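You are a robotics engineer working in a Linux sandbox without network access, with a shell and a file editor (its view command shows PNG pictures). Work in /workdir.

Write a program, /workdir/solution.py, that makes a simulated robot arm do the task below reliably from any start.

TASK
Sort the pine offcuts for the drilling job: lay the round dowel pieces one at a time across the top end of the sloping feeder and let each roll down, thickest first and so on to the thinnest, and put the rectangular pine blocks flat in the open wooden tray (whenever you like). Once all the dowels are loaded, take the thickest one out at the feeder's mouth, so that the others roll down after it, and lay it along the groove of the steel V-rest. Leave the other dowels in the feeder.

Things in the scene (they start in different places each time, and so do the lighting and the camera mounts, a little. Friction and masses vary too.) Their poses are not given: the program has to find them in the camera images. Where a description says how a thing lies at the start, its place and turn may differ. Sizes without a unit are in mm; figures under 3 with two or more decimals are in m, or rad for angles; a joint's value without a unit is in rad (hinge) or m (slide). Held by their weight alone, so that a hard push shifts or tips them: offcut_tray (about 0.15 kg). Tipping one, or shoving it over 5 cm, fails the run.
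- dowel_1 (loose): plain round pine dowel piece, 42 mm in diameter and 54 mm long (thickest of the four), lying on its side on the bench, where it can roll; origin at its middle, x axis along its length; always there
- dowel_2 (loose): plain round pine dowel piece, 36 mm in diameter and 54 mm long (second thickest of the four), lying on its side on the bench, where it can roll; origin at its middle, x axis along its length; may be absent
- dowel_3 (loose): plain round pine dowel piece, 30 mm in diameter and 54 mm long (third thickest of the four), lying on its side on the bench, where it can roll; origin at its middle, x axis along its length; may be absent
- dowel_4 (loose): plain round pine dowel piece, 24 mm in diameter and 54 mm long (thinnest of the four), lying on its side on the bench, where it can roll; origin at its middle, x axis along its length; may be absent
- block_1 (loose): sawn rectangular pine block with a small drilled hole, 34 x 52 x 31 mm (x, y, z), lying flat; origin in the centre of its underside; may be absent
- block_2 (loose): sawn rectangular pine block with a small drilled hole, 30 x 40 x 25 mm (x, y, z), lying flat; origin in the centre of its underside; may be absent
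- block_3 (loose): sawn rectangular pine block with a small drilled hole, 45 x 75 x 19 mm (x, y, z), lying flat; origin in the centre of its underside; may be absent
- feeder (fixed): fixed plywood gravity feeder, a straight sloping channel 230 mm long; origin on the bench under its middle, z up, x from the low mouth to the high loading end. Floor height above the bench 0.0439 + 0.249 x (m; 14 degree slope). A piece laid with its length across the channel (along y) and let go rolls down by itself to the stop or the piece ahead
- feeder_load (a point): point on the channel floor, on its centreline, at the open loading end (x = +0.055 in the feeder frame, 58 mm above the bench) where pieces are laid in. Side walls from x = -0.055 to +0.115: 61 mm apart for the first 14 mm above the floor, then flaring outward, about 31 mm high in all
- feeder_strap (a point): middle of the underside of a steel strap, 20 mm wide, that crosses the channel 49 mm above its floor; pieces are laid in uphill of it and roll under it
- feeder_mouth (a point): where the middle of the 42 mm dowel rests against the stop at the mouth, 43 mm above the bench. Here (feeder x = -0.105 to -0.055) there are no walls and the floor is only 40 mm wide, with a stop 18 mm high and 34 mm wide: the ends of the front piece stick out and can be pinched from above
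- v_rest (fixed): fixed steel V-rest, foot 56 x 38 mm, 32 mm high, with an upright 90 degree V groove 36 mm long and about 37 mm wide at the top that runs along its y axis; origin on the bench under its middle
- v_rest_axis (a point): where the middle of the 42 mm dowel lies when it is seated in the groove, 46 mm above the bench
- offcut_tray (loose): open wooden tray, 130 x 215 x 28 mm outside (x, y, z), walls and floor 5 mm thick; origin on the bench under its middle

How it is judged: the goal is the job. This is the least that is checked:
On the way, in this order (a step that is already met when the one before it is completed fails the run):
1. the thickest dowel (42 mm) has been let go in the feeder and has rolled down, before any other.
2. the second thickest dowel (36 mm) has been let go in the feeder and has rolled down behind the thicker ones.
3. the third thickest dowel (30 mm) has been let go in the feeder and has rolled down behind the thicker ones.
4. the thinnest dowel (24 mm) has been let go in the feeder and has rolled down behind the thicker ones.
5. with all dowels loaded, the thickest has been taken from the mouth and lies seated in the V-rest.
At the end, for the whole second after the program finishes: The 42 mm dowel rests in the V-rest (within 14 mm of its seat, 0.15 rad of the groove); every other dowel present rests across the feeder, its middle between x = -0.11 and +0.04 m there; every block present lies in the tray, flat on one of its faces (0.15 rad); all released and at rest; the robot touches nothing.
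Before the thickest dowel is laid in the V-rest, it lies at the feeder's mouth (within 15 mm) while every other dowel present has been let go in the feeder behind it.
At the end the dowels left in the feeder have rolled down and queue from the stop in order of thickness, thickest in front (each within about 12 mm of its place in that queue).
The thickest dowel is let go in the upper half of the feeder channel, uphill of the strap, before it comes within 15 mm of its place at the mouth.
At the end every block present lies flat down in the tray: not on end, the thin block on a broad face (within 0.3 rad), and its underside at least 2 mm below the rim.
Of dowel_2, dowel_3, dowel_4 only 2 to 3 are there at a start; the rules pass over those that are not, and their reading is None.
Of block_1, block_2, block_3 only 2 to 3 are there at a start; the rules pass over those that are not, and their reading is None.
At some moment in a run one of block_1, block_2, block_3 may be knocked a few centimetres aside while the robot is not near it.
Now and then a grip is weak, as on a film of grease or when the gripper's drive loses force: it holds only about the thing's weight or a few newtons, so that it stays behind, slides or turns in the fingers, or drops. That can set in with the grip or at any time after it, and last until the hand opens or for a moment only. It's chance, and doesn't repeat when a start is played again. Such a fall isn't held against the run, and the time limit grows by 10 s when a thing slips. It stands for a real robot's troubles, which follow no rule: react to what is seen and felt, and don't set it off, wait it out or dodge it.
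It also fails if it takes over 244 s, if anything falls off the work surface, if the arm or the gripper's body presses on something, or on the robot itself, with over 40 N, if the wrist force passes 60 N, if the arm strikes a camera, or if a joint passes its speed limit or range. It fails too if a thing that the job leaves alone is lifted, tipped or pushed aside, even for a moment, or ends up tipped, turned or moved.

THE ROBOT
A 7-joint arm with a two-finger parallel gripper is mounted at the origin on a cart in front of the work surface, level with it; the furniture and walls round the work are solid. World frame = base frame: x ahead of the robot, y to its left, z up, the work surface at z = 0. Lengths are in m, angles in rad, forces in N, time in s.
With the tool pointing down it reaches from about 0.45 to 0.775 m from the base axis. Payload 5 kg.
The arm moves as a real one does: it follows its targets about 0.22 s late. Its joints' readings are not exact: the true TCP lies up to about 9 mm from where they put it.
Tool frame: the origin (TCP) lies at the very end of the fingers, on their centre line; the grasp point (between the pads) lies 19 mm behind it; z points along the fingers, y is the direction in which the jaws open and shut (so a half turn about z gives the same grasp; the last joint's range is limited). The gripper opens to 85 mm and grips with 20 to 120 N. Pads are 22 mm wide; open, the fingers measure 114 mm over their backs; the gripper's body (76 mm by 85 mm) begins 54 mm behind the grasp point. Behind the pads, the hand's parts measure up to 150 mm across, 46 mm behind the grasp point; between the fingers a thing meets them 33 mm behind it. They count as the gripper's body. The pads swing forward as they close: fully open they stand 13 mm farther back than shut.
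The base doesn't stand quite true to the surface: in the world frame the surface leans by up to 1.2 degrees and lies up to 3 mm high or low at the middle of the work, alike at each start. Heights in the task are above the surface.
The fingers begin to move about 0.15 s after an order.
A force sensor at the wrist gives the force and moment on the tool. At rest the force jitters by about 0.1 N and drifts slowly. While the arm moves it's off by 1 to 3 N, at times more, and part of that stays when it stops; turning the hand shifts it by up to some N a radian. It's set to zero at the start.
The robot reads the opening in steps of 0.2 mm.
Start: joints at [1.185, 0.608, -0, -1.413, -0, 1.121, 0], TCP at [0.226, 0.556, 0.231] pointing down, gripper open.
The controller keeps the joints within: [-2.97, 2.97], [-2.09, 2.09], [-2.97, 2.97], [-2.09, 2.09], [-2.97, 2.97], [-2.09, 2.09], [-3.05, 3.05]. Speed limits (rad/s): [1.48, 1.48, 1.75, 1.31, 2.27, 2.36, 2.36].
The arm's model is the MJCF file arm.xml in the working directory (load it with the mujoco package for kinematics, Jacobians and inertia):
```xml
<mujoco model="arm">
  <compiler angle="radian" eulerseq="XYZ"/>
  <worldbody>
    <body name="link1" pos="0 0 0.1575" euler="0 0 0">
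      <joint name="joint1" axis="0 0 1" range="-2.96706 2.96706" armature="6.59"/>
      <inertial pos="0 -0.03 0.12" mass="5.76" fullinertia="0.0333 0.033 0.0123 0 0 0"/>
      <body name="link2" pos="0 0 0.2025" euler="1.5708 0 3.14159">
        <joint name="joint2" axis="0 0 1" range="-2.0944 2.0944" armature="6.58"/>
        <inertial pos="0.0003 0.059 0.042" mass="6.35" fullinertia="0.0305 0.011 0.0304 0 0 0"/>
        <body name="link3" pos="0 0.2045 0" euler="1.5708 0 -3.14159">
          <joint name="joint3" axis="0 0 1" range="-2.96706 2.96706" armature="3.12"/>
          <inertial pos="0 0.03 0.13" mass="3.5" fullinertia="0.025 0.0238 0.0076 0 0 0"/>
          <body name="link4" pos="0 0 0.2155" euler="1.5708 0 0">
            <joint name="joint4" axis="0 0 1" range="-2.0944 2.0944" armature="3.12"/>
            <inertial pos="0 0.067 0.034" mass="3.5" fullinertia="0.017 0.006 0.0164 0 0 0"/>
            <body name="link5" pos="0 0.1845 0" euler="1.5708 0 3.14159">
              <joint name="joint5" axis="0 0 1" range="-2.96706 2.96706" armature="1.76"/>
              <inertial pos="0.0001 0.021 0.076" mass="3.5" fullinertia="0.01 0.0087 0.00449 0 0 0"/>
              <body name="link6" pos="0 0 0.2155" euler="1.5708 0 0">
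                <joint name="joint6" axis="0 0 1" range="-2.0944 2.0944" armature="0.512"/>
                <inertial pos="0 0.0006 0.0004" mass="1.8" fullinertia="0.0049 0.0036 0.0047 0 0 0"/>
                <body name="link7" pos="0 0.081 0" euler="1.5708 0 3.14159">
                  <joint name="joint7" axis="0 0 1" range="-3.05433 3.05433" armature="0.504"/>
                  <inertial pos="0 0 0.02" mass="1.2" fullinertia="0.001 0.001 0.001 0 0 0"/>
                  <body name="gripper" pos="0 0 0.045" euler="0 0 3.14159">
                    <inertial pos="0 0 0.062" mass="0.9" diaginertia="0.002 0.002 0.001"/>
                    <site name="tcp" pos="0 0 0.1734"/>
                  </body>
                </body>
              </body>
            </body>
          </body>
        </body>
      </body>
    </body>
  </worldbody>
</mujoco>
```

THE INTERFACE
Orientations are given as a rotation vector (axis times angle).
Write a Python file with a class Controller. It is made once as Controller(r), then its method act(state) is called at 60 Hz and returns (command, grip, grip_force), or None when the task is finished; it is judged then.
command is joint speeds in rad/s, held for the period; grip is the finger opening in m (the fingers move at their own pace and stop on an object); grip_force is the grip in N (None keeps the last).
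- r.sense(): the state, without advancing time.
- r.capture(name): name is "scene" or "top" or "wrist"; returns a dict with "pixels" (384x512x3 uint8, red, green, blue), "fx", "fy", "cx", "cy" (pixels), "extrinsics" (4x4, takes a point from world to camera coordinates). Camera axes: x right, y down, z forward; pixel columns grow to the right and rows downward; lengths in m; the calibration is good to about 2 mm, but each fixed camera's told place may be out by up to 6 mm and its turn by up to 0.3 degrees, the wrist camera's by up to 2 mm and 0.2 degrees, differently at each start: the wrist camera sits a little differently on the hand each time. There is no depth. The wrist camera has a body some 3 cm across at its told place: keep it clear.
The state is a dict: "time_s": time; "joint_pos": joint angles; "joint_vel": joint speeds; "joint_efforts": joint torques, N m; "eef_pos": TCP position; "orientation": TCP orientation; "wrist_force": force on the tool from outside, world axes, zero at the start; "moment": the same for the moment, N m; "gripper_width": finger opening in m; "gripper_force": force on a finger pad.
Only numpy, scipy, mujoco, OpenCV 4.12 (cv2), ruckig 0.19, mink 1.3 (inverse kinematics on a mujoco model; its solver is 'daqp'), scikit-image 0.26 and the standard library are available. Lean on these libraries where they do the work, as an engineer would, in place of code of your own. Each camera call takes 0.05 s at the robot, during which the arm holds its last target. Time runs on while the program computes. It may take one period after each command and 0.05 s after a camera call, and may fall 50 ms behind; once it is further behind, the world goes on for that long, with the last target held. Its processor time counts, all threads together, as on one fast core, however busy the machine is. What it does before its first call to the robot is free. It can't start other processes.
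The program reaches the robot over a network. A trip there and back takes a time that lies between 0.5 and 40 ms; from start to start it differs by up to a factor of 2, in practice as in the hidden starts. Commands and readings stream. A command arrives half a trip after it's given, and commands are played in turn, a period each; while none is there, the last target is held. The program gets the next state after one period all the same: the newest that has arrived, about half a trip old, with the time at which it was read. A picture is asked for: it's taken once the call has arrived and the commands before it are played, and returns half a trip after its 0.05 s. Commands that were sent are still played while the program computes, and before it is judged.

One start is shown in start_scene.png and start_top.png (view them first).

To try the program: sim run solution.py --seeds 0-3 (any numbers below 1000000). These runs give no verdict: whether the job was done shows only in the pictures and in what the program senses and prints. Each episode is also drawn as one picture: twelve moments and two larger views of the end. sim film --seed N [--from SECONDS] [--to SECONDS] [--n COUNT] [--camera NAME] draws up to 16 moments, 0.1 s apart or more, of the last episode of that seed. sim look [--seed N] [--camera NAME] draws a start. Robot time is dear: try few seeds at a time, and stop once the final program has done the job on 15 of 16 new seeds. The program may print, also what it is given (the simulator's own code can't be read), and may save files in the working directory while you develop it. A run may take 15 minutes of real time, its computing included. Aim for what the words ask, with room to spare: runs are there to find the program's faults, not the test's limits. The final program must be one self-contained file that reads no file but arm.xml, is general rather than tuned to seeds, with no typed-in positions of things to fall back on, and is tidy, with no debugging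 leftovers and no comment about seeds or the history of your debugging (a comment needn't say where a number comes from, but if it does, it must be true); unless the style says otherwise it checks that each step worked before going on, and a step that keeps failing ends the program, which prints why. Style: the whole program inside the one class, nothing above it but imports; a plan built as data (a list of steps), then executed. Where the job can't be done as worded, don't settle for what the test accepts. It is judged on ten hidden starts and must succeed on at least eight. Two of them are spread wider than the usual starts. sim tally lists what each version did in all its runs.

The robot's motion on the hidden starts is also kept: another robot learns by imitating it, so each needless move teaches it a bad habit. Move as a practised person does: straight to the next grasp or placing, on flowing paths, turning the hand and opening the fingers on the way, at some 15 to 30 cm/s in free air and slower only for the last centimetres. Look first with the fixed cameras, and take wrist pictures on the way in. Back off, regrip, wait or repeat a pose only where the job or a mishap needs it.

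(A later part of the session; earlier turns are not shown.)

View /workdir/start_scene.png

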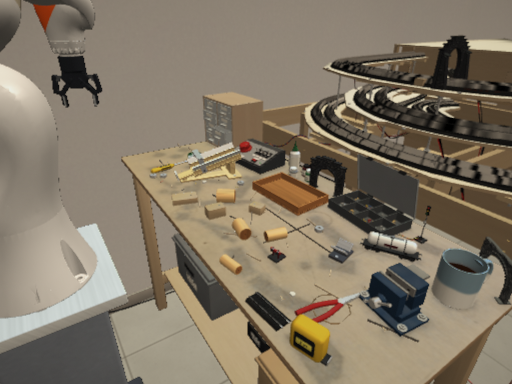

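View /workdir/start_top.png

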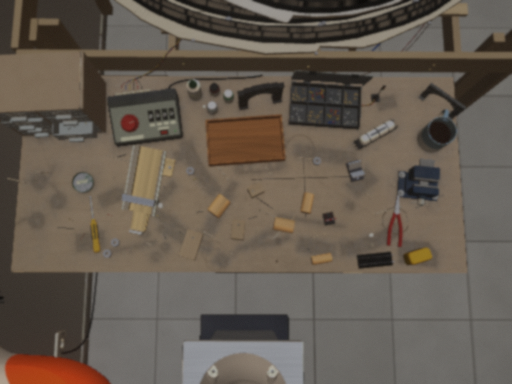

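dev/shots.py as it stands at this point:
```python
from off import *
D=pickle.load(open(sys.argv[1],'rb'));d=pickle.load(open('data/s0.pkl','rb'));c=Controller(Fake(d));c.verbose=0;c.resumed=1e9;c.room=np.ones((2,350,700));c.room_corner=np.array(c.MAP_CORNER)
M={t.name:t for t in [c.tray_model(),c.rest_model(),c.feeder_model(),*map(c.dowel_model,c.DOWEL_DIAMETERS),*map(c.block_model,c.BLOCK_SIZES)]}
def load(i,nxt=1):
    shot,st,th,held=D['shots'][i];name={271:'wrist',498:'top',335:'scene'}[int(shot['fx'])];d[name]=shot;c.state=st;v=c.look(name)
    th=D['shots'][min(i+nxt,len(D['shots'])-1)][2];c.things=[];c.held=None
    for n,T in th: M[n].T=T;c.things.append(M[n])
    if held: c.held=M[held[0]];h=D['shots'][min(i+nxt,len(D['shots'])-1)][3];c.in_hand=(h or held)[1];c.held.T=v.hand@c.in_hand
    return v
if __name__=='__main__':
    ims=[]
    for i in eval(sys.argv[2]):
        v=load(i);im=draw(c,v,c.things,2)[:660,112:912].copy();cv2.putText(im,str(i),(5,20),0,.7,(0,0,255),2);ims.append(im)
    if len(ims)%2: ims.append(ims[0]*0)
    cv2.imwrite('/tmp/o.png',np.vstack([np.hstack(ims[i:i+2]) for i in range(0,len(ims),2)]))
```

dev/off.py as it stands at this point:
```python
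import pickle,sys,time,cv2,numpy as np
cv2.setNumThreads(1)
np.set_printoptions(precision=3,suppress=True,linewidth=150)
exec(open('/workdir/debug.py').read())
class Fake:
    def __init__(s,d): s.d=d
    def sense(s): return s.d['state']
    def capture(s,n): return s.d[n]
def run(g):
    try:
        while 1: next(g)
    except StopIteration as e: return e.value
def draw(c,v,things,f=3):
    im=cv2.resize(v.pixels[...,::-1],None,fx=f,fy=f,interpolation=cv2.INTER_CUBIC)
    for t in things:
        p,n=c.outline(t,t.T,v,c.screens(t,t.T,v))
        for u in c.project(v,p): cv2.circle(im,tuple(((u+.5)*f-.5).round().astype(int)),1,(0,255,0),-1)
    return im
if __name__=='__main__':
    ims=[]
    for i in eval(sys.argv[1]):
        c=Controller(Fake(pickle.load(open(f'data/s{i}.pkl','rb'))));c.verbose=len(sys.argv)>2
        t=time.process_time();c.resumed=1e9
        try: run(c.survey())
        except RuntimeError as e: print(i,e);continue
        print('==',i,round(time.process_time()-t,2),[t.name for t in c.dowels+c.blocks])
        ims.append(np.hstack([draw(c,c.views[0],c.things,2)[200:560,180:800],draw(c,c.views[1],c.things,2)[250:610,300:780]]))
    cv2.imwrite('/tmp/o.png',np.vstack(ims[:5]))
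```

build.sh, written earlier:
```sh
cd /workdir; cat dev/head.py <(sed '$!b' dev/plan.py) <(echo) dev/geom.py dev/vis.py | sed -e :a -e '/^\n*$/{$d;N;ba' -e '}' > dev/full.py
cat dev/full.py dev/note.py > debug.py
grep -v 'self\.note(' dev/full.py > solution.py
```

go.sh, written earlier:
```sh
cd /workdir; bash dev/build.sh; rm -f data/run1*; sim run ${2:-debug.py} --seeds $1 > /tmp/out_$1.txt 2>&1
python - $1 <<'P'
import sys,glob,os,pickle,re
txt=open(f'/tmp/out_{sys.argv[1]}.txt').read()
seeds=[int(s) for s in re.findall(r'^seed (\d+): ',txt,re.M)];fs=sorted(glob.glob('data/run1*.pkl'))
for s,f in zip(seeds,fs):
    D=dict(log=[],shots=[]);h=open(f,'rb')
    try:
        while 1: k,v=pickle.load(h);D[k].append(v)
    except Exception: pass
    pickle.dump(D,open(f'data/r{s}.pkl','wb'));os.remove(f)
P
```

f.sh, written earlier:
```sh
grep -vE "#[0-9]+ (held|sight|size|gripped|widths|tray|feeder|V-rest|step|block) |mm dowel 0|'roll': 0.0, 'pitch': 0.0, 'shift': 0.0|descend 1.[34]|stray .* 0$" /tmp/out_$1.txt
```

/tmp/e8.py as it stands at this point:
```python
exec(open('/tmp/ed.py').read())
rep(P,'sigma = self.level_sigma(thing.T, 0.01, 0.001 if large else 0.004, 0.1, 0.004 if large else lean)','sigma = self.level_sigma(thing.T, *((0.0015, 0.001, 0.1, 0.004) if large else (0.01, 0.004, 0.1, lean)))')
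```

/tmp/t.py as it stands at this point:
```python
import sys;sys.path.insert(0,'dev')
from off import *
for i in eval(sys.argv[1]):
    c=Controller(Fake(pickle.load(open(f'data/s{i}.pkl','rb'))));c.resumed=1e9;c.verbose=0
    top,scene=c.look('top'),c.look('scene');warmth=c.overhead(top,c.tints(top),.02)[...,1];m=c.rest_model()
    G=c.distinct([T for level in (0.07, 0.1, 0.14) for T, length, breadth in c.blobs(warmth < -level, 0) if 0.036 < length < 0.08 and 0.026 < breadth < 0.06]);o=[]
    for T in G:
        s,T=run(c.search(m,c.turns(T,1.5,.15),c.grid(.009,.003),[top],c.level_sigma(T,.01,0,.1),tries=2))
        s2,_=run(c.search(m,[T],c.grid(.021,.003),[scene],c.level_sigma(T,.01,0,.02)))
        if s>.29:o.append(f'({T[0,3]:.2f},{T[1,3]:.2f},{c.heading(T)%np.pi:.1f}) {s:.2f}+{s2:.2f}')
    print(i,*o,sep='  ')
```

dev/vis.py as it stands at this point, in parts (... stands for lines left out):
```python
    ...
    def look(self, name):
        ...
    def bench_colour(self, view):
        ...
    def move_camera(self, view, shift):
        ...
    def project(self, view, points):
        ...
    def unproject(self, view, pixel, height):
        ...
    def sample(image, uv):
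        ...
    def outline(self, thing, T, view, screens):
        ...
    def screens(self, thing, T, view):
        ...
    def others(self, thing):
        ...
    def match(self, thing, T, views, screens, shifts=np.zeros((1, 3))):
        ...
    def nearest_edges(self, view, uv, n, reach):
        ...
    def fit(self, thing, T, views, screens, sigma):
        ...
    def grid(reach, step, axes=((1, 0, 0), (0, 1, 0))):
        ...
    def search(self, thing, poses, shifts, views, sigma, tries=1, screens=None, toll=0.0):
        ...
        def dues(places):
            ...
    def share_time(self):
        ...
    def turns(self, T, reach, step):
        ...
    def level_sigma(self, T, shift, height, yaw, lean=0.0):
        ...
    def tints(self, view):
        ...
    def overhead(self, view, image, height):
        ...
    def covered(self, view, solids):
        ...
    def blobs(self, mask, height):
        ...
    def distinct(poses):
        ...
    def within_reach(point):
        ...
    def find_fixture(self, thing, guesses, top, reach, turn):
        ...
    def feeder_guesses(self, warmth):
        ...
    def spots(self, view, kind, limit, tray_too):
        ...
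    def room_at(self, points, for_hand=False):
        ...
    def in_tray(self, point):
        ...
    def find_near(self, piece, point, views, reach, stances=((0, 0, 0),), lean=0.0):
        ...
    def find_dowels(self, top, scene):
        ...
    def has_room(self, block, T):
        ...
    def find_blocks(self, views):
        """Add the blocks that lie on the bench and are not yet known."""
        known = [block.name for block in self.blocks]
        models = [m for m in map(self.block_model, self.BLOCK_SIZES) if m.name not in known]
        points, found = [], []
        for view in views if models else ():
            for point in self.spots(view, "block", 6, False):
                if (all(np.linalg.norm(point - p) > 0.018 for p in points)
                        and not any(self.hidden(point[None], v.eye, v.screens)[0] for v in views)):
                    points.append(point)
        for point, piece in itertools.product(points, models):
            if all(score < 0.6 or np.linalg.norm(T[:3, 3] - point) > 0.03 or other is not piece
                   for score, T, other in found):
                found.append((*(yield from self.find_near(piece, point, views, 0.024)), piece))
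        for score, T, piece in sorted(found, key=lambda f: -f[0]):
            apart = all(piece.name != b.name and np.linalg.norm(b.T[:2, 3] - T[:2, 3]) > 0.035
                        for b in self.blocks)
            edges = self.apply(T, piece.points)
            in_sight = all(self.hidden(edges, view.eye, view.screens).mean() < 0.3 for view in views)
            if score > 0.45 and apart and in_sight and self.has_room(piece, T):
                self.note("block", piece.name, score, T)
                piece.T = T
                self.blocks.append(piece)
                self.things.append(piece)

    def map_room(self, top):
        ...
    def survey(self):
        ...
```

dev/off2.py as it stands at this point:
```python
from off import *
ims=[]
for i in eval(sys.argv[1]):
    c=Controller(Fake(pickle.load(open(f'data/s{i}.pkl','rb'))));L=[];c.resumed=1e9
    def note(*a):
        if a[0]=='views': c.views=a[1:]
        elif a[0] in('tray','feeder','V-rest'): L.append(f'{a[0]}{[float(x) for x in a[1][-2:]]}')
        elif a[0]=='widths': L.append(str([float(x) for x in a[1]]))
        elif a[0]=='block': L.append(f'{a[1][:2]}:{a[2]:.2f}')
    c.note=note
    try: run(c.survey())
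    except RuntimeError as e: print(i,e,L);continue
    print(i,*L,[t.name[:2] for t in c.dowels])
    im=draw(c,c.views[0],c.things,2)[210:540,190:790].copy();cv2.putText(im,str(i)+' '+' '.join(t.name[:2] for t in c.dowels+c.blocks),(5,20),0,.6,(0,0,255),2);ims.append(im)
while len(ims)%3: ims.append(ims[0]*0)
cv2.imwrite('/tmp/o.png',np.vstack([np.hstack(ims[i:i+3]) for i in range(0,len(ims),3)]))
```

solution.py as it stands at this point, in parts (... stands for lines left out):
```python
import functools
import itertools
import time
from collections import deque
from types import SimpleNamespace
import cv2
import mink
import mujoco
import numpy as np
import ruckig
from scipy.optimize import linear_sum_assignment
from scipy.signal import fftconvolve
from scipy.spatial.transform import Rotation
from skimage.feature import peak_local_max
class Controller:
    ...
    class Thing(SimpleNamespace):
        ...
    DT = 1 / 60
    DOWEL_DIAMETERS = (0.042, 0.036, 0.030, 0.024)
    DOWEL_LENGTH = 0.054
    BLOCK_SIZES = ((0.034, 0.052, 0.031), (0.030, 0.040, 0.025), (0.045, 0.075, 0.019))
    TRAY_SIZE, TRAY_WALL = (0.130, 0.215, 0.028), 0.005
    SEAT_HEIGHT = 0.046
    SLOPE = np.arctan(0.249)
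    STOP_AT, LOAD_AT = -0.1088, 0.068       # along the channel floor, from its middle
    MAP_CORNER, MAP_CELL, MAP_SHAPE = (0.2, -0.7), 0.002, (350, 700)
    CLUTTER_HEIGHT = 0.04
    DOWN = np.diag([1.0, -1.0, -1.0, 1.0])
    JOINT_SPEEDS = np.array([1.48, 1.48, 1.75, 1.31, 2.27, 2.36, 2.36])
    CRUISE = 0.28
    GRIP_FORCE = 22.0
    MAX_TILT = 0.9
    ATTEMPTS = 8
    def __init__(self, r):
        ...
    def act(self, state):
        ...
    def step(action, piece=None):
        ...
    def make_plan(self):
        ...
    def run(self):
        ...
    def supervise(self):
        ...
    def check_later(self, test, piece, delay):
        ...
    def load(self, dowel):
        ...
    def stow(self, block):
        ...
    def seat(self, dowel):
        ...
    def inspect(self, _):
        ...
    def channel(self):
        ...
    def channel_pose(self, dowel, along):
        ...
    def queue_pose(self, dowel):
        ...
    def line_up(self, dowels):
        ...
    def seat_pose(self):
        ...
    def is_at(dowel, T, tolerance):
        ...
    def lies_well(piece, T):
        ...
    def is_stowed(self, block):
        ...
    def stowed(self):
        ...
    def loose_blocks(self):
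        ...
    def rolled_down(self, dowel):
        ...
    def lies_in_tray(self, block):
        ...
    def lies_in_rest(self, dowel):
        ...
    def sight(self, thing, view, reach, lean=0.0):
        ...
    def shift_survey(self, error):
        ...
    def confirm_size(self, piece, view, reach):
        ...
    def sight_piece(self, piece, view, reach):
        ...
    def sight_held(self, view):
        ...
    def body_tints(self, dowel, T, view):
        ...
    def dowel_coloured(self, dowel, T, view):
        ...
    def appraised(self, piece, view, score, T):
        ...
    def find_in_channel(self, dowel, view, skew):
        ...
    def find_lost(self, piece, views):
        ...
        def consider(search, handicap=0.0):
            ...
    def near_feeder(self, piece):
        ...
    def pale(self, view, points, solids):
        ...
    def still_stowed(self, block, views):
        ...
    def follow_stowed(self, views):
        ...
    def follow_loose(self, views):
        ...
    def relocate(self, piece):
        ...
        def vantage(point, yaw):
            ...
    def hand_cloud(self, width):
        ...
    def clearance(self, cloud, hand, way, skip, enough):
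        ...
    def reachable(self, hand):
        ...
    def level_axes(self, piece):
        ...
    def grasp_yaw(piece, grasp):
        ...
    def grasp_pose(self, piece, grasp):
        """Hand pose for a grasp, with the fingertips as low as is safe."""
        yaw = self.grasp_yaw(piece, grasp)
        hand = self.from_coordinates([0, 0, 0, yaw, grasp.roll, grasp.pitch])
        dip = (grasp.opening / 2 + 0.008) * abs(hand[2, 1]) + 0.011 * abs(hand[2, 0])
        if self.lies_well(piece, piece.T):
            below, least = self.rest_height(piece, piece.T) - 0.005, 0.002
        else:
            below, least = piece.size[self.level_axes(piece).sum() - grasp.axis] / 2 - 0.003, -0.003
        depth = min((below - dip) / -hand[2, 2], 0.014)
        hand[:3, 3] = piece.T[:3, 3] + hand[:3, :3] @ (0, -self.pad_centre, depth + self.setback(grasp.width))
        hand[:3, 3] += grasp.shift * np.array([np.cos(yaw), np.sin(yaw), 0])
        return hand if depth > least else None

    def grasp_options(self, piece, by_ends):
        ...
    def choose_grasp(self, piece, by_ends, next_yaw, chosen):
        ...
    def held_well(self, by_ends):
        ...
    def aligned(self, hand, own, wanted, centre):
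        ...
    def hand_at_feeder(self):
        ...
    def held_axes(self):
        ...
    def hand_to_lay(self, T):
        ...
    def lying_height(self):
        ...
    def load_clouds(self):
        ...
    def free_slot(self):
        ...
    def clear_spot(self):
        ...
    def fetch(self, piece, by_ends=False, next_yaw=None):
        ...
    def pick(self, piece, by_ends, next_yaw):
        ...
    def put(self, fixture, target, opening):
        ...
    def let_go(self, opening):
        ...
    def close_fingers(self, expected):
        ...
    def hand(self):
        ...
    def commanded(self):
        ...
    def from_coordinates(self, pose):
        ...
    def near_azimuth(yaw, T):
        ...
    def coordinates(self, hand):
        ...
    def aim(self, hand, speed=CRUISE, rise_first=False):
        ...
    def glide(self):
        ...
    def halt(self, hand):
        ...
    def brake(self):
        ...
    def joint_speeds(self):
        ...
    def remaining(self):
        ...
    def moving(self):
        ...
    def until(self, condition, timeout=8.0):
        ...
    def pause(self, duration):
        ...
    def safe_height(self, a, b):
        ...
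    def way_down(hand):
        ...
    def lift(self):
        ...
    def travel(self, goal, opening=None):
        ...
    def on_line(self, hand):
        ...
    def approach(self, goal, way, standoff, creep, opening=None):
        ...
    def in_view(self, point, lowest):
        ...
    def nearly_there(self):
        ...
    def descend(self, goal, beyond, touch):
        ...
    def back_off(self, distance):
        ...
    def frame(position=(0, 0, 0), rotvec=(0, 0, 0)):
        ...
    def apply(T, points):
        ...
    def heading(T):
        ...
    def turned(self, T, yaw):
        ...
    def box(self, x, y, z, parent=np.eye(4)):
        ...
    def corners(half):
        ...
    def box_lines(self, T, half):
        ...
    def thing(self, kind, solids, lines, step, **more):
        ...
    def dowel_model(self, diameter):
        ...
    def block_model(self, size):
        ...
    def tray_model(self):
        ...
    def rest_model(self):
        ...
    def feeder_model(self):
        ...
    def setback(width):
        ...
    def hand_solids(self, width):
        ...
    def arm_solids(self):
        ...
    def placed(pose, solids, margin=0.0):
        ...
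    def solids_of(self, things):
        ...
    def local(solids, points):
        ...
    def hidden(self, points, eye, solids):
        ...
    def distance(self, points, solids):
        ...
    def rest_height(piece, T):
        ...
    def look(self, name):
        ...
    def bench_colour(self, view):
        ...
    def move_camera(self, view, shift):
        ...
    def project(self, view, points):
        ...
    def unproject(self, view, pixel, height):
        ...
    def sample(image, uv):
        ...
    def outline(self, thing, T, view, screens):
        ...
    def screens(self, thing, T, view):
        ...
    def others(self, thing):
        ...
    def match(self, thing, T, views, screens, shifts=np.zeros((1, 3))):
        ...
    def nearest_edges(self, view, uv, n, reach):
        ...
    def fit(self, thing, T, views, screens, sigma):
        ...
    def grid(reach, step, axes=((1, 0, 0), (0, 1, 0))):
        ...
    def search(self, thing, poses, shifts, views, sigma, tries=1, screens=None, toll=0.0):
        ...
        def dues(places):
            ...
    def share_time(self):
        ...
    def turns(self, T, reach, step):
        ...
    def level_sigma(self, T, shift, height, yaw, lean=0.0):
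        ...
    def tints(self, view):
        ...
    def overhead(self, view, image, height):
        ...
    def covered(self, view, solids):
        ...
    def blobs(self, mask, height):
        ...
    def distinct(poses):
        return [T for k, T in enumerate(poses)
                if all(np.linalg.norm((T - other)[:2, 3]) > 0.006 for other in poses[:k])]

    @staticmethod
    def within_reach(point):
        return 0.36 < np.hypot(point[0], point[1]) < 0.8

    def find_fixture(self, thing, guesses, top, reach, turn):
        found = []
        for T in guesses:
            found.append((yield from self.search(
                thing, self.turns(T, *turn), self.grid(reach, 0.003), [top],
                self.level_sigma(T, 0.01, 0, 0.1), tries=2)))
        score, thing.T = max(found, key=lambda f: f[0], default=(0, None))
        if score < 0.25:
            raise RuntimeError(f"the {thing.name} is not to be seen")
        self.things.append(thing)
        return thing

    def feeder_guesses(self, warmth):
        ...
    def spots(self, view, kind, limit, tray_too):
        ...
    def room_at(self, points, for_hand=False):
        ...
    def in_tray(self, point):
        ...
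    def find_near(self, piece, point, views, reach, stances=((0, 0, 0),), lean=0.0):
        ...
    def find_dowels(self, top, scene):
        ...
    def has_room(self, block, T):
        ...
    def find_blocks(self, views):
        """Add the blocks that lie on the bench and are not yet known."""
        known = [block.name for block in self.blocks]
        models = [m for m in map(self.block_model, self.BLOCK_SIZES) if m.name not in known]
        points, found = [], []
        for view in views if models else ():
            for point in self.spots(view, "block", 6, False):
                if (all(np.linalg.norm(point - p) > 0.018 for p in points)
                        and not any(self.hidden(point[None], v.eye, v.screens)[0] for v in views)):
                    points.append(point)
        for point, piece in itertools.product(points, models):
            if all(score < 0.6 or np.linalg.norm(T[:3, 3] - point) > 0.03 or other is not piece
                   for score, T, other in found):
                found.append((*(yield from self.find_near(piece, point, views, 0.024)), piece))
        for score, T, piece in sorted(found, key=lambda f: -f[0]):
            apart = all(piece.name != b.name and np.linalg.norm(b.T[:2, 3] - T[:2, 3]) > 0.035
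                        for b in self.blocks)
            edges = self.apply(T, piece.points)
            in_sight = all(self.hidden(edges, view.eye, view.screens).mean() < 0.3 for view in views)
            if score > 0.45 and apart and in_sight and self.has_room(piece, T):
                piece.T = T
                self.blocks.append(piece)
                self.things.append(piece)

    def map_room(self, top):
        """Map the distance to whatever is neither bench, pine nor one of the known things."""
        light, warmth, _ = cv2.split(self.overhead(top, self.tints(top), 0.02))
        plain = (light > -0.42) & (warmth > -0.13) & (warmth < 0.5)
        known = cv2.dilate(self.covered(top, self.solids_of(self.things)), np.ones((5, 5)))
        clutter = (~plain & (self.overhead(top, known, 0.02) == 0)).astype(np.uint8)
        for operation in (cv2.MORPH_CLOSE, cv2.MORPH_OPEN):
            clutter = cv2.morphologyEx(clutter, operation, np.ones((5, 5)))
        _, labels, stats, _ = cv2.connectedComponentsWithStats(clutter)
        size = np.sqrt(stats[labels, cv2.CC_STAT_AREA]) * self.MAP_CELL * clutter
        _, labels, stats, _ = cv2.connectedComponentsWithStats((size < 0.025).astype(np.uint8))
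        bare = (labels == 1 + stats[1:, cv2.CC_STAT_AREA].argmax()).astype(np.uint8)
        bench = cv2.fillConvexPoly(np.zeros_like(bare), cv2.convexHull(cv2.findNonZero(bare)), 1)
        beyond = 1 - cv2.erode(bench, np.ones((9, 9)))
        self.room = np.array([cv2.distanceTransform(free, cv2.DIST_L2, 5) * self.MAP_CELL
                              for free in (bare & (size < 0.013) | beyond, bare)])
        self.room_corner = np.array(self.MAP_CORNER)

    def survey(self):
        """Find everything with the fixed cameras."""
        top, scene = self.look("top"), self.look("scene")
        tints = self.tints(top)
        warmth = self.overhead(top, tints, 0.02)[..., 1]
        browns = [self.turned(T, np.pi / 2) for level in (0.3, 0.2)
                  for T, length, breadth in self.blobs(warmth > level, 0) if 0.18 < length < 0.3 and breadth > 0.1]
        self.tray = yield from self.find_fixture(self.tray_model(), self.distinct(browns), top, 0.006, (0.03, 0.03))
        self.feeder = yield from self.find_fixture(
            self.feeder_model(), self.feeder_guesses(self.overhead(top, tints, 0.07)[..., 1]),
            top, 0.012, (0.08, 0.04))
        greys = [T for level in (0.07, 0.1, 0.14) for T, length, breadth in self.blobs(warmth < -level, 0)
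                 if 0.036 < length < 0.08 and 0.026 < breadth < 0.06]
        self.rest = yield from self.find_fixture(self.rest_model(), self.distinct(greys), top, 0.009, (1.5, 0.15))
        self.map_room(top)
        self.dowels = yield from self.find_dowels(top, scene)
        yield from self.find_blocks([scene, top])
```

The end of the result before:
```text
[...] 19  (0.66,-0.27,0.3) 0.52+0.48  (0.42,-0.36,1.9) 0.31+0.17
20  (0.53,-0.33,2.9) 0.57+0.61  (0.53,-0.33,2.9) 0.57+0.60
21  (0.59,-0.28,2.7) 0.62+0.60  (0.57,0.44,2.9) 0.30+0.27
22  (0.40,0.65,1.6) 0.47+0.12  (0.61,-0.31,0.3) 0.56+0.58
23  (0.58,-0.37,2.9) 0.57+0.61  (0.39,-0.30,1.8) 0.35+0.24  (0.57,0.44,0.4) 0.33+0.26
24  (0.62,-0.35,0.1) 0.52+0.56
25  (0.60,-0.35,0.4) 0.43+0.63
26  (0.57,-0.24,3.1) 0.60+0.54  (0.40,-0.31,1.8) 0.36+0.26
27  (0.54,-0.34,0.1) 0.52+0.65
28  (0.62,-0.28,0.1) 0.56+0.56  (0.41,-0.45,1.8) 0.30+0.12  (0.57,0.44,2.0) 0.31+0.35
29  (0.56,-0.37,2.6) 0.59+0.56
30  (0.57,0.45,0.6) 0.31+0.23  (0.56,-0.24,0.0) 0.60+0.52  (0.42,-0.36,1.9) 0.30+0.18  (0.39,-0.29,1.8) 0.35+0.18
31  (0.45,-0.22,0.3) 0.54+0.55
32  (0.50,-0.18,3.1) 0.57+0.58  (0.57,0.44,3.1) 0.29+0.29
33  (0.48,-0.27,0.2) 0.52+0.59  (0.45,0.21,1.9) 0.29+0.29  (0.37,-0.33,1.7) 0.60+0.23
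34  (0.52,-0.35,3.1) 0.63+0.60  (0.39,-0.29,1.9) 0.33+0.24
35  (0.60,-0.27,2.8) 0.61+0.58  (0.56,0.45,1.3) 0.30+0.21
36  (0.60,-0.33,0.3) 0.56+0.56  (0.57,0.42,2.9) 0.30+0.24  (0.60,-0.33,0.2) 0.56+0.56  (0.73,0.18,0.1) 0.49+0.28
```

```bash
cd /workdir && export OMP_NUM_THREADS=1; python dev/shots.py data/r4.pkl 22,23; grep -A200 "^seed 4" /tmp/out_4-7.txt | grep -E "^    3[345]\." | head; cat /tmp/out_*.txt | grep -E "sight .. mm (block|dowel)" | python -c "
import sys,re,numpy as np
Z={}
for l in sys.stdin:
    m=re.search(r'sight (\d+) mm (\w+) ([\d.]+) \[.*?\] \[(.*?)\]',l);p=np.array(m[4].split(),float)
    h={'52':.0155,'40':.0125,'75':.0095}.get(m[1],int(m[1])/2000)
    if float(m[3])>.45 and p[0]<.63 and p[2]-h<.012: Z.setdefault(m[1],[]).append((p[2]-h)*1000)
for k,z in Z.items(): print(k,len(z),np.percentile(z,[0,10,50,90,100]).round(1))"
```

View /tmp/o.png

```text
    33.48 #22 size [0.83] 40 mm block [ -2.898 -11.611   1.723]
    33.50 #22 sight 40 mm block 0.7491 [0.139 0.132 0.444] [ 0.472 -0.309  0.008] -0.9879
    33.50 #22 grasp {'axis': 0.0, 'turn': 1.571, 'roll': 0.0, 'pitch': 0.0, 'shift': 0.0, 'width': 0.03, 'opening': 0.052} 0.0379
    33.57 #23 sight 40 mm block 0.7298 [0.147 0.111 0.234] [ 0.472 -0.309  0.008] -0.9917
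    34.55 #23 descend 1.4065 0.6638
    34.93 #23 gripped 0.0296 36.216 [ 2.496 -8.913 39.407]
    34.93 #25 stray scene 0
    34.93 #25 stray top 0
    34.19 #26 sight tray 0.6865 [ 0.546 -0.089 -0.62 ] [ 0.668 -0.026  0.001] 3.0835
    34.19 #26 held 0.8327 0.8327 [-0.237 -0.    -0.234] [-0.005 -0.002 -0.002]
42 48 [-3. -2.  0.  2.  5.]
36 32 [-2. -1.  0.  2.  3.]
30 28 [-3.  -2.3  0.   1.   2. ]
24 32 [-3.  -1.9  2.   3.9  4. ]
40 28 [-4.5 -4.5 -1.5  0.8  5.5]
75 21 [-3.5 -3.5 -2.5  0.5  7.5]
52 30 [-5.5 -4.5 -1.5  0.6  5.5]
```

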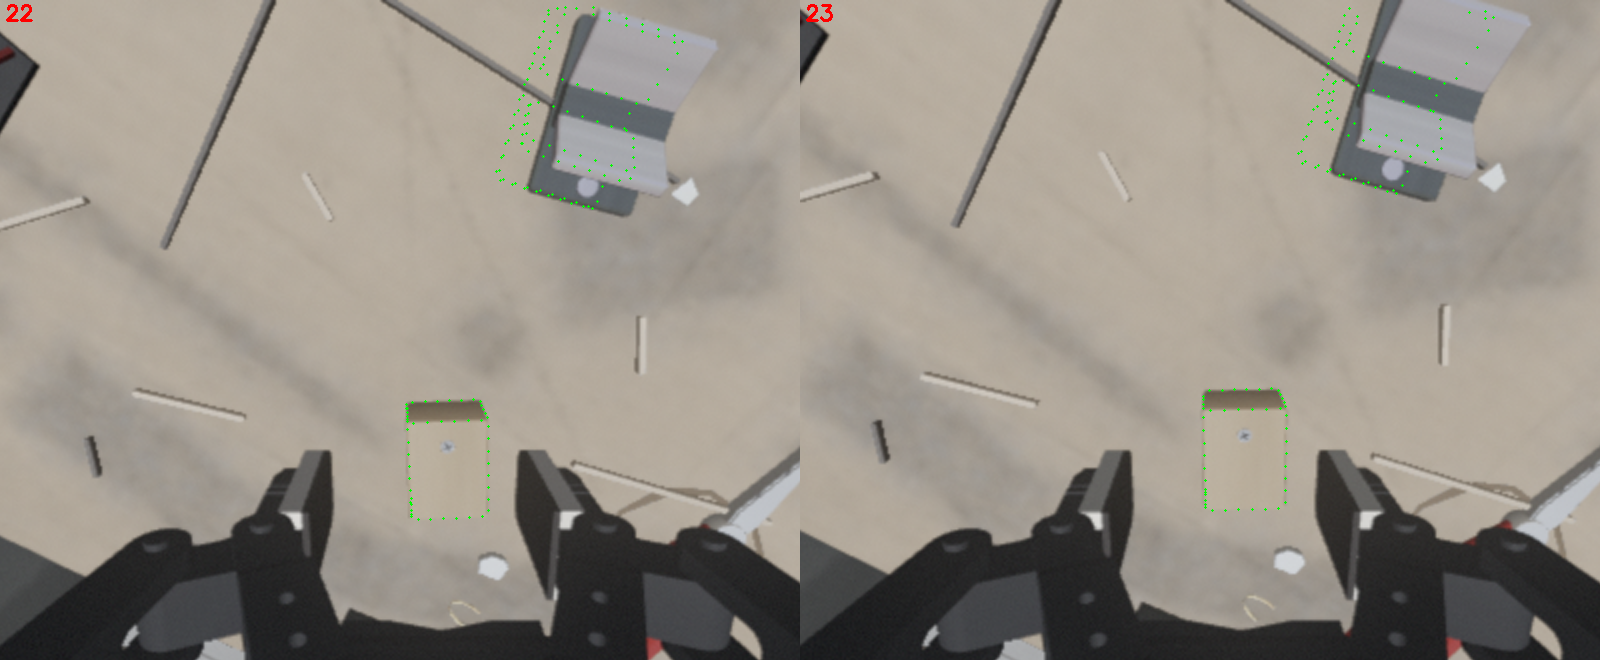

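```bash
cd /workdir && cat > /tmp/e16.py <<'E'
exec(open('/tmp/ed.py').read())
cut(V,'    def find_fixture','        score, thing.T = max','''    def find_fixture(self, thing, guesses, views, reach, turn):
        """Fit each guess in the top picture; the scene picture helps to tell which is right."""
        top, scene = views
        found = []
        for guess in guesses:
            sigma = self.level_sigma(guess, 0.01, 0, 0.1)
            score, T = yield from self.search(thing, self.turns(guess, *turn), self.grid(reach, 0.003),
                                              [top], sigma, tries=2)
            second, _ = yield from self.search(thing, [T], self.grid(0.021, 0.003), [scene], sigma)
            found.append(((score + second) / 2, T))
''')
rep(V,'''        top, scene = self.look("top"), self.look("scene")
''','''        top, scene = views = self.look("top"), self.look("scene")
''')
rep(V,'self.distinct(browns), top,','self.distinct(browns), views,')
rep(V,'self.distinct(greys), top,','self.distinct(greys), views,')
rep(V,'            top, 0.012, (0.08, 0.04))','            views, 0.012, (0.08, 0.04))')
rep(V,'size < 0.013','size < 0.016')
cut(P,'        if self.lies_well(piece, piece.T):\n            below','        depth = min','''        height = self.rest_height(piece, piece.T)
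        if not self.lies_well(piece, piece.T):
            below, least = piece.size[self.level_axes(piece).sum() - grasp.axis] / 2 - 0.003, -0.003
        elif piece.kind == "dowel":
            below, least = max(height - 0.007, 0.0065), 0.0015
        else:
            below, least = height - 0.008, -0.004
''')
E
python /tmp/e16.py; bash dev/build.sh; export OMP_NUM_THREADS=1 OPENBLAS_NUM_THREADS=1; python dev/off3.py "range(19)" > /tmp/a.txt & python dev/off3.py "range(19,37)" > /tmp/b.txt; wait; cat /tmp/a.txt /tmp/b.txt | grep -v '\[\]'; python dev/off2.py "range(37)" | cut -c1-130
```

```text
1 ['24load gap17.1 r0 p-0.45 s0.000 REGRASP']
4 ['42load gap9.7 r-0.12 p0 s0.000']
8 ['24load gap10.4 r0 p-0.25 s0.000 REGRASP']
16 ['42load gap8.4 r-0.12 p0 s0.000']
17 ['24load gap3.8 r-0.12 p0 s-0.010']
18 ['24load gap46.8 r0.12 p0 s0.000']
19 ['rest gap 2.0']
26 ['24load gap4.9 r-0.12 p0 s-0.010']
29 ['36load gap36.7 r0.12 p0 s0.000']
30 ['42load gap28.7 r0.12 p0 s0.000']
0 tray[0.59] feeder[0.66, 0.66] V-rest[0.33, 0.51] [23.8, 39.5, 27.9, 32.8] 75:0.68 52:0.63 ['42', '36', '30', '24']
1 tray[0.59] feeder[0.61, 0.62] V-rest[0.29, 0.55] [29.5, 23.2, 36.0, 41.5] 75:0.67 40:0.55 ['42', '36', '30', '24']
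2 tray[0.59] feeder[0.62, 0.67] V-rest[0.37, 0.61] [25.9, 41.6, 35.6] 75:0.74 52:0.69 40:0.57 ['42', '36', '24']
3 tray[0.59] feeder[0.64, 0.67] V-rest[0.3, 0.55] [40.0, 28.6, 23.1] 52:0.70 40:0.56 ['42', '30', '24']
4 tray[0.59] feeder[0.65, 0.66] V-rest[0.32, 0.6] [43.7, 25.5, 31.5] 75:0.71 52:0.68 40:0.59 ['42', '30', '24']
5 tray[0.61] feeder[0.65, 0.65] V-rest[0.28, 0.52] [36.0, 42.2, 23.8] 52:0.72 40:0.65 ['42', '36', '24']
6 tray[0.56] feeder[0.63, 0.64] V-rest[0.32, 0.56] [23.1, 29.8, 41.7, 35.3] 52:0.72 40:0.68 ['42', '36', '30', '24']
7 tray[0.58] feeder[0.64, 0.65] V-rest[0.33, 0.54] [41.3, 29.6, 35.4] 75:0.69 52:0.65 40:0.57 ['42', '36', '30']
8 tray[0.58] feeder[0.57, 0.59] V-rest[0.34, 0.58] [24.8, 42.5, 36.6] 52:0.64 75:0.62 ['42', '36', '24']
9 tray[0.58] feeder[0.58, 0.59] V-rest[0.33, 0.57] [23.9, 41.2, 35.5, 29.4] 52:0.72 75:0.66 ['42', '36', '30', '24']
10 tray[0.56] feeder[0.61, 0.65] V-rest[0.32, 0.57] [29.5, 41.4, 23.4] 75:0.66 40:0.55 ['42', '30', '24']
11 tray[0.62] feeder[0.67, 0.67] V-rest[0.34, 0.57] [34.1, 23.1, 39.7] 52:0.64 40:0.54 ['42', '36', '24']
12 tray[0.58] feeder[0.65, 0.67] V-rest[0.32, 0.59] [23.1, 35.0, 28.8, 40.1] 75:0.69 40:0.61 52:0.59 ['42', '36', '30', '24']
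13 tray[0.57] feeder[0.64, 0.64] V-rest[0.2, 0.59] [23.7, 42.0, 29.5, 35.5] 40:0.71 52:0.71 ['42', '36', '30', '24']
14 tray[0.55] feeder[0.61, 0.61] V-rest[0.18, 0.56] [23.3, 40.5, 34.1, 28.6] 52:0.76 75:0.73 ['42', '36', '30', '24']
15 tray[0.57] feeder[0.63, 0.66] V-rest[0.31, 0.58] [41.7, 34.8, 28.1] 75:0.72 52:0.68 40:0.56 ['42', '36', '30']
16 tray[0.61] feeder[0.62, 0.62] V-rest[0.28, 0.53] [35.6, 30.1, 41.3, 23.6] 75:0.69 52:0.68 ['42', '36', '30', '24']
17 tray[0.56] feeder[0.61, 0.62] V-rest[0.57, 0.58] [42.7, 24.2, 36.8, 30.1] 75:0.72 40:0.61 ['42', '36', '30', '24']
18 tray[0.58] feeder[0.61, 0.62] V-rest[0.36, 0.58] [37.7, 41.4, 24.7, 28.8] 75:0.78 52:0.68 ['42', '36', '30', '24']
19 tray[0.58] feeder[0.59, 0.62] V-rest[0.28, 0.51] [29.7, 33.8, 39.7] 75:0.61 52:0.60 ['42', '36', '30']
20 tray[0.58] feeder[0.61, 0.61] V-rest[0.59, 0.59] [41.9, 29.9, 23.7, 35.8] 40:0.71 52:0.68 75:0.68 ['42', '36', '30', '24']
21 tray[0.57] feeder[0.62, 0.62] V-rest[0.25, 0.61] [33.4, 30.6, 22.6, 39.1] 52:0.62 40:0.59 ['42', '36', '30', '24']
22 tray[0.58] feeder[0.64, 0.64] V-rest[0.3, 0.57] [36.7, 25.1, 30.3, 41.2] 52:0.63 40:0.60 ['42', '36', '30', '24']
23 tray[0.6] feeder[0.65, 0.65] V-rest[0.35, 0.59] [29.8, 23.2, 41.5] 75:0.65 40:0.62 ['42', '30', '24']
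24 tray[0.58] feeder[0.61, 0.61] V-rest[0.31, 0.54] [40.6, 35.4, 29.1] 52:0.63 40:0.50 ['42', '36', '30']
25 tray[0.61] feeder[0.62, 0.65] V-rest[0.28, 0.53] [39.8, 26.7, 21.2] 75:0.71 52:0.67 ['42', '30', '24']
26 tray[0.57] feeder[0.63, 0.64] V-rest[0.31, 0.57] [23.6, 29.6, 36.3, 42.0] 75:0.66 40:0.52 ['42', '36', '30', '24']
27 tray[0.61] feeder[0.56, 0.6] V-rest[0.24, 0.59] [28.8, 39.7, 22.3] 52:0.62 40:0.50 ['42', '30', '24']
28 tray[0.6] feeder[0.62, 0.63] V-rest[0.35, 0.56] [27.9, 39.8, 22.5] 75:0.70 52:0.66 40:0.54 ['42', '30', '24']
29 tray[0.57] feeder[0.6, 0.65] V-rest[0.27, 0.57] [43.4, 37.0, 30.1] 75:0.66 52:0.63 ['42', '36', '30']
30 tray[0.58] feeder[0.61, 0.61] V-rest[0.27, 0.55] [29.4, 35.5, 40.4] 75:0.67 52:0.57 40:0.56 ['42', '36', '30']
31 tray[0.57] feeder[0.65, 0.65] V-rest[0.29, 0.54] [35.0, 40.7, 28.1] 75:0.69 52:0.68 ['42', '36', '30']
32 tray[0.56] feeder[0.61, 0.62] V-rest[0.3, 0.57] [23.8, 42.0, 29.7] 52:0.64 40:0.61 ['42', '30', '24']
33 tray[0.61] feeder[0.6, 0.62] V-rest[0.42, 0.56] [40.9, 34.3, 22.6, 28.0] 75:0.63 40:0.62 ['42', '36', '30', '24']
34 tray[0.6] feeder[0.58, 0.6] V-rest[0.32, 0.62] [24.1, 42.9, 35.6] 75:0.69 40:0.56 ['42', '36', '24']
35 tray[0.59] feeder[0.59, 0.61] V-rest[0.26, 0.6] [41.6, 23.3, 35.2, 29.6] 75:0.62 52:0.59 40:0.58 ['42', '36', '30', '24']
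36 tray[0.56] feeder[0.56, 0.57] V-rest[0.56, 0.56] [41.4, 30.4, 36.1] 52:0.65 75:0.64 40:0.48 ['42', '36', '30']
```

```bash
cd /workdir && export OMP_NUM_THREADS=1 OPENBLAS_NUM_THREADS=1; python dev/off.py 36, v | grep block; cat > /tmp/t.py <<'E'
import sys;sys.path.insert(0,'dev')
from off import *
c=Controller(Fake(pickle.load(open(f'data/s36.pkl','rb'))));c.resumed=1e9;c.verbose=0;run(c.survey());b=c.blocks[-1];ims=[]
for v in c.views:
    u=c.project(v,b.T[:3,3]).astype(int)
    for th in ([],[b]): ims.append(draw(c,v,th,6)[u[1]*6-200:u[1]*6+200,u[0]*6-200:u[0]*6+200])
    print(run(c.search(b,[b.T],c.grid(.003,.003),[v],c.level_sigma(b.T,.003,.001,.05)))[0])
cv2.imwrite('/tmp/o.png',np.hstack(ims))
for i in range(36):
    c=Controller(Fake(pickle.load(open(f'data/s{i}.pkl','rb'))));c.resumed=1e9;c.verbose=0;run(c.survey())
    for b in c.blocks:
        if b.name[:2]=='40': print(i,[round(run(c.search(b,[b.T],c.grid(.003,.003),[v],c.level_sigma(b.T,.003,.001,.05)))[0],2) for v in c.views],[np.median(c.sample(c.tints(v),c.project(v,c.apply(b.T,c.grid(.008,.002)+(0,0,.0125)))[None])[0],0) for v in c.views[:1]])
E
python /tmp/t.py | sed 's/np.float64//g'
```

View /tmp/o.png

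```text
0.15 #1 block 52 mm block 0.6507 [ 0.442 -0.007  0.016]
0.15 #1 block 75 mm block 0.6401 [0.401 0.187 0.009]
0.15 #1 block 40 mm block 0.4768 [ 0.342 -0.586  0.013]
== 36 1.8 ['42 mm dowel', '36 mm dowel', '30 mm dowel', '52 mm block', '75 mm block', '40 mm block']
0.47618511367539584
0.0
Traceback (most recent call last):
  File "/tmp/t.py", line 8, in <module>
    cv2.imwrite('/tmp/o.png',np.hstack(ims))
                             ~~~~~~~~~^^^^^
ValueError: all the input array dimensions except for the concatenation axis must match exactly, but along dimension 0, the array at index 0 has size 400 and the array at index 2 has size 68
```

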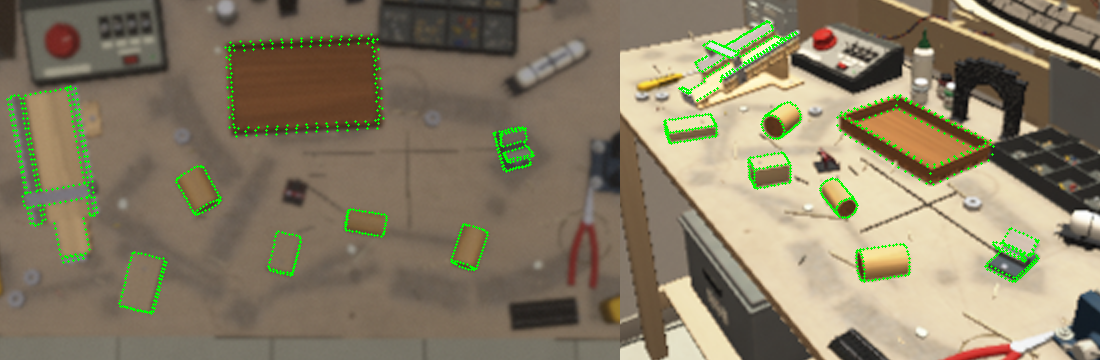

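```bash
cd /workdir && cat > /tmp/e17.py <<'E'
exec(open('/tmp/ed.py').read())
rep(V,'''            edges = self.apply(T, piece.points)
            in_sight = all(self.hidden(edges, view.eye, view.screens).mean() < 0.3 for view in views)
            if score > 0.45 and apart and in_sight and self.has_room(piece, T):
''','''            edges = self.apply(T, piece.points)
            in_sight = all(self.hidden(edges, view.eye, view.screens).mean() < 0.3 for view in views)
            weakest = min(self.match(piece, T, [view], [self.screens(piece, T, view)])[0] for view in views)
            if score > (0.45 if weakest > 0.15 else 0.6) and apart and in_sight and self.has_room(piece, T):
''')
rep(V,'self.note("block", piece.name, score, T)','self.note("block", piece.name, score, T, weakest)')
rep('dev/off2.py',"{a[2]:.2f}","{a[2]:.2f}/{a[4]:.2f}")
E
python /tmp/e17.py; bash dev/build.sh; export OMP_NUM_THREADS=1 OPENBLAS_NUM_THREADS=1; python dev/off2.py "range(37)" | sed -E 's/tray.*\] ([0-9]+:)/\1/; s/\[.*//' | tr '\n' '|'; echo; bash dev/go.sh 103-106;  bash dev/f.sh 103-106 | grep -v " still "
```

```text
0 75:0.68/0.68 52:0.63/0.67 |1 75:0.67/0.65 40:0.55/0.53 |2 75:0.74/0.70 52:0.69/0.66 40:0.57/0.48 |3 52:0.70/0.68 40:0.56/0.50 |4 75:0.71/0.69 52:0.68/0.67 40:0.59/0.55 |5 52:0.72/0.65 40:0.65/0.62 |6 52:0.72/0.68 40:0.68/0.60 |7 75:0.69/0.69 52:0.65/0.56 40:0.57/0.49 |8 52:0.64/0.56 75:0.62/0.64 |9 52:0.72/0.69 75:0.66/0.67 |10 75:0.66/0.66 40:0.55/0.43 |11 52:0.64/0.59 40:0.54/0.46 |12 75:0.69/0.66 40:0.61/0.59 52:0.59/0.55 |13 40:0.71/0.66 52:0.71/0.63 |14 52:0.76/0.72 75:0.73/0.72 |15 75:0.72/0.74 52:0.68/0.68 40:0.56/0.55 |16 75:0.69/0.70 52:0.68/0.64 |17 75:0.72/0.72 40:0.61/0.55 |18 75:0.78/0.78 52:0.68/0.66 |19 75:0.61/0.59 52:0.60/0.58 |20 40:0.71/0.66 52:0.68/0.64 75:0.68/0.68 |21 52:0.62/0.54 40:0.59/0.54 |22 52:0.63/0.61 40:0.60/0.60 |23 75:0.65/0.63 40:0.62/0.58 |24 52:0.63/0.55 40:0.50/0.47 |25 75:0.71/0.67 52:0.67/0.61 |26 75:0.66/0.72 40:0.52/0.45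 |27 52:0.62/0.57 40:0.50/0.30 |28 75:0.70/0.70 52:0.66/0.58 40:0.54/0.48 |29 75:0.66/0.68 52:0.63/0.59 |30 75:0.67/0.65 52:0.57/0.55 40:0.56/0.44 |31 75:0.69/0.67 52:0.68/0.66 |32 52:0.64/0.64 40:0.61/0.58 |33 75:0.63/0.56 40:0.62/0.59 |34 75:0.69/0.70 40:0.56/0.52 |35 75:0.62/0.63 52:0.59/0.57 40:0.58/0.53 |36 52:0.65/0.62 75:0.64/0.65 |
seed 103: ran (53.97 s, 1.07 s of it while the program computed)
  peaks (forces smoothed over 0.04 s; joint_speed as a share of its limit): {'wrist_N': 29.63, 'joint_speed': 0.72}
  printed:
    8.82 #5 descend -0.1558 6.4789
    10.11 #8 rolled 0.9069 [-0.001  0.    -0.   ] 25 25
    18.09 #12 descend 0.3435 2.895
    19.39 #15 rolled 0.8575 [-0.    -0.001  0.   ] 15 15
    26.64 #19 descend 0.0178 4.7373
    27.31 #21 knocked [0.42, 0.45, 0.48, 0.51, 0.5] [0.586 0.152 0.012]
    28.12 #22 rolled 0.7689 [-0.003  0.    -0.001] 20 20
    34.27 #26 descend -1.2262 3.6527
    38.62 #31 descend 4.0691 5.3615
    39.00 #33 stray top 12
    39.13 #33 followed 52 mm block 0.3529 [0.621 0.112 0.023]
    42.63 #35 descend -3.0577 2.7308
    51.26 #40 descend 1.1366 4.0354
    52.36 #43 front 0.4945 [-0.001 -0.014 -0.   ]
    Done
seed 104: ran (58.98 s, 1.48 s of it while the program computed)
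  peaks (forces smoothed over 0.04 s; joint_speed as a share of its limit): {'wrist_N': 28.84, 'joint_speed': 0.74}
  printed:
    0.05 #1 grasp {'axis': 1.0, 'turn': -1.571, 'roll': 0.12, 'pitch': 0.0, 'shift': 0.0, 'width': 0.042, 'opening': 0.064} 0.0332
    4.42 #2 grasp {'axis': 1.0, 'turn': -1.571, 'roll': 0.12, 'pitch': 0.0, 'shift': 0.0, 'width': 0.042, 'opening': 0.064} 0.0332
    9.82 #5 descend 0.5184 12.8355
    11.12 #8 rolled 0.8377 [-0.001 -0.003 -0.   ] 23 23
    18.99 #12 descend 0.3457 9.7754
    20.39 #15 rolled 0.581 [ 0.137 -0.027  0.036] 8 8
    25.33 #19 descend 0.157 2.8536
    25.93 #21 knocked [0.3, 0.45, 0.4, 0.39] [0.531 0.019 0.016]
    26.77 #22 rolled 0.727 [-0.001 -0.    -0.   ] 15 15
    32.52 #26 descend -1.2285 2.8392
    33.02 #28 knocked [0.37, 0.45, 0.59] [0.565 0.008 0.016]
    36.52 #33 stray top 64
    36.67 #33 followed 75 mm block 0.5013 [ 0.624 -0.127  0.018]
    39.59 #35 descend -1.625 10.4276
    46.77 #44 descend -2.0311 5.7286
    47.46 #44 grasp {'axis': 0.0, 'turn': 1.571, 'roll': 0.0, 'pitch': 0.25, 'shift': -0.006, 'width': 0.054, 'opening': 0.066} 0.004
    49.62 #46 grasp {'axis': 0.0, 'turn': 1.571, 'roll': 0.0, 'pitch': 0.25, 'shift': -0.006, 'width': 0.054, 'opening': 0.066} 0.004
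    56.48 #49 descend -0.1345 5.9654
    57.58 #52 front 0.6122 [-0.    -0.013 -0.   ]
    Done
seed 105: ran (57.02 s, 2.38 s of it while the program computed)
  peaks (forces smoothed over 0.04 s; joint_speed as a share of its limit): {'wrist_N': 27.09, 'joint_speed': 0.73}
  printed:
    9.53 #5 descend 0.4186 7.9718
    10.82 #8 rolled 0.8947 [-0.    -0.004  0.   ] 24 19
    16.85 #12 descend -0.847 12.9327
    18.15 #15 rolled 0.6398 [-0.002 -0.003 -0.001] 5 5
    23.38 #19 descend 0.5021 3.4376
    24.68 #22 rolled 0.7357 [-0.002 -0.002 -0.   ] 20 19
    30.48 #26 descend 0.5792 3.7841
    31.04 #28 knocked [0.41, 0.45, 0.37, 0.66] [ 0.49  -0.049  0.014]
    31.88 #29 rolled 0.6934 [-0.002 -0.002 -0.   ] 25 25
    37.91 #33 descend -1.2196 4.9248
    45.40 #42 descend -1.3226 6.3497
    54.35 #47 descend 1.0663 4.7091
    55.45 #50 front 0.5883 [ 0.004 -0.013 -0.   ]
    Done
seed 106: ran (60.33 s, 2.0 s of it while the program computed)
  peaks (forces smoothed over 0.04 s; joint_speed as a share of its limit): {'wrist_N': 21.91, 'joint_speed': 0.71}
  printed:
    10.28 #5 descend -0.6862 8.3274
    11.57 #8 rolled 0.7424 [-0.    -0.003 -0.   ] 25 15
    18.25 #12 descend 0.1485 4.2684
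    19.55 #15 rolled 0.8562 [-0.001 -0.     0.   ] 10 10
    27.53 #19 descend 0.023 3.5375
    28.83 #22 rolled 0.7577 [-0.002 -0.001 -0.   ] 15 11
    34.64 #26 descend -1.4064 8.2362
    41.42 #35 descend -1.036 7.8151
    45.01 #42 stray top 6
    46.27 #43 stray wrist 1
    48.33 #44 descend -2.0947 5.1587
    57.84 #49 descend -0.499 5.3364
    58.92 #52 front 0.5906 [ 0.    -0.006  0.   ]
    Done
seed 103 drawn, picture: /workdir/pics/film_70_103.png
seed 104 drawn, picture: /workdir/pics/film_70_104.png
seed 105 drawn, picture: /workdir/pics/film_70_105.png
seed 106 drawn, picture: /workdir/pics/film_70_106.png
4 run
```

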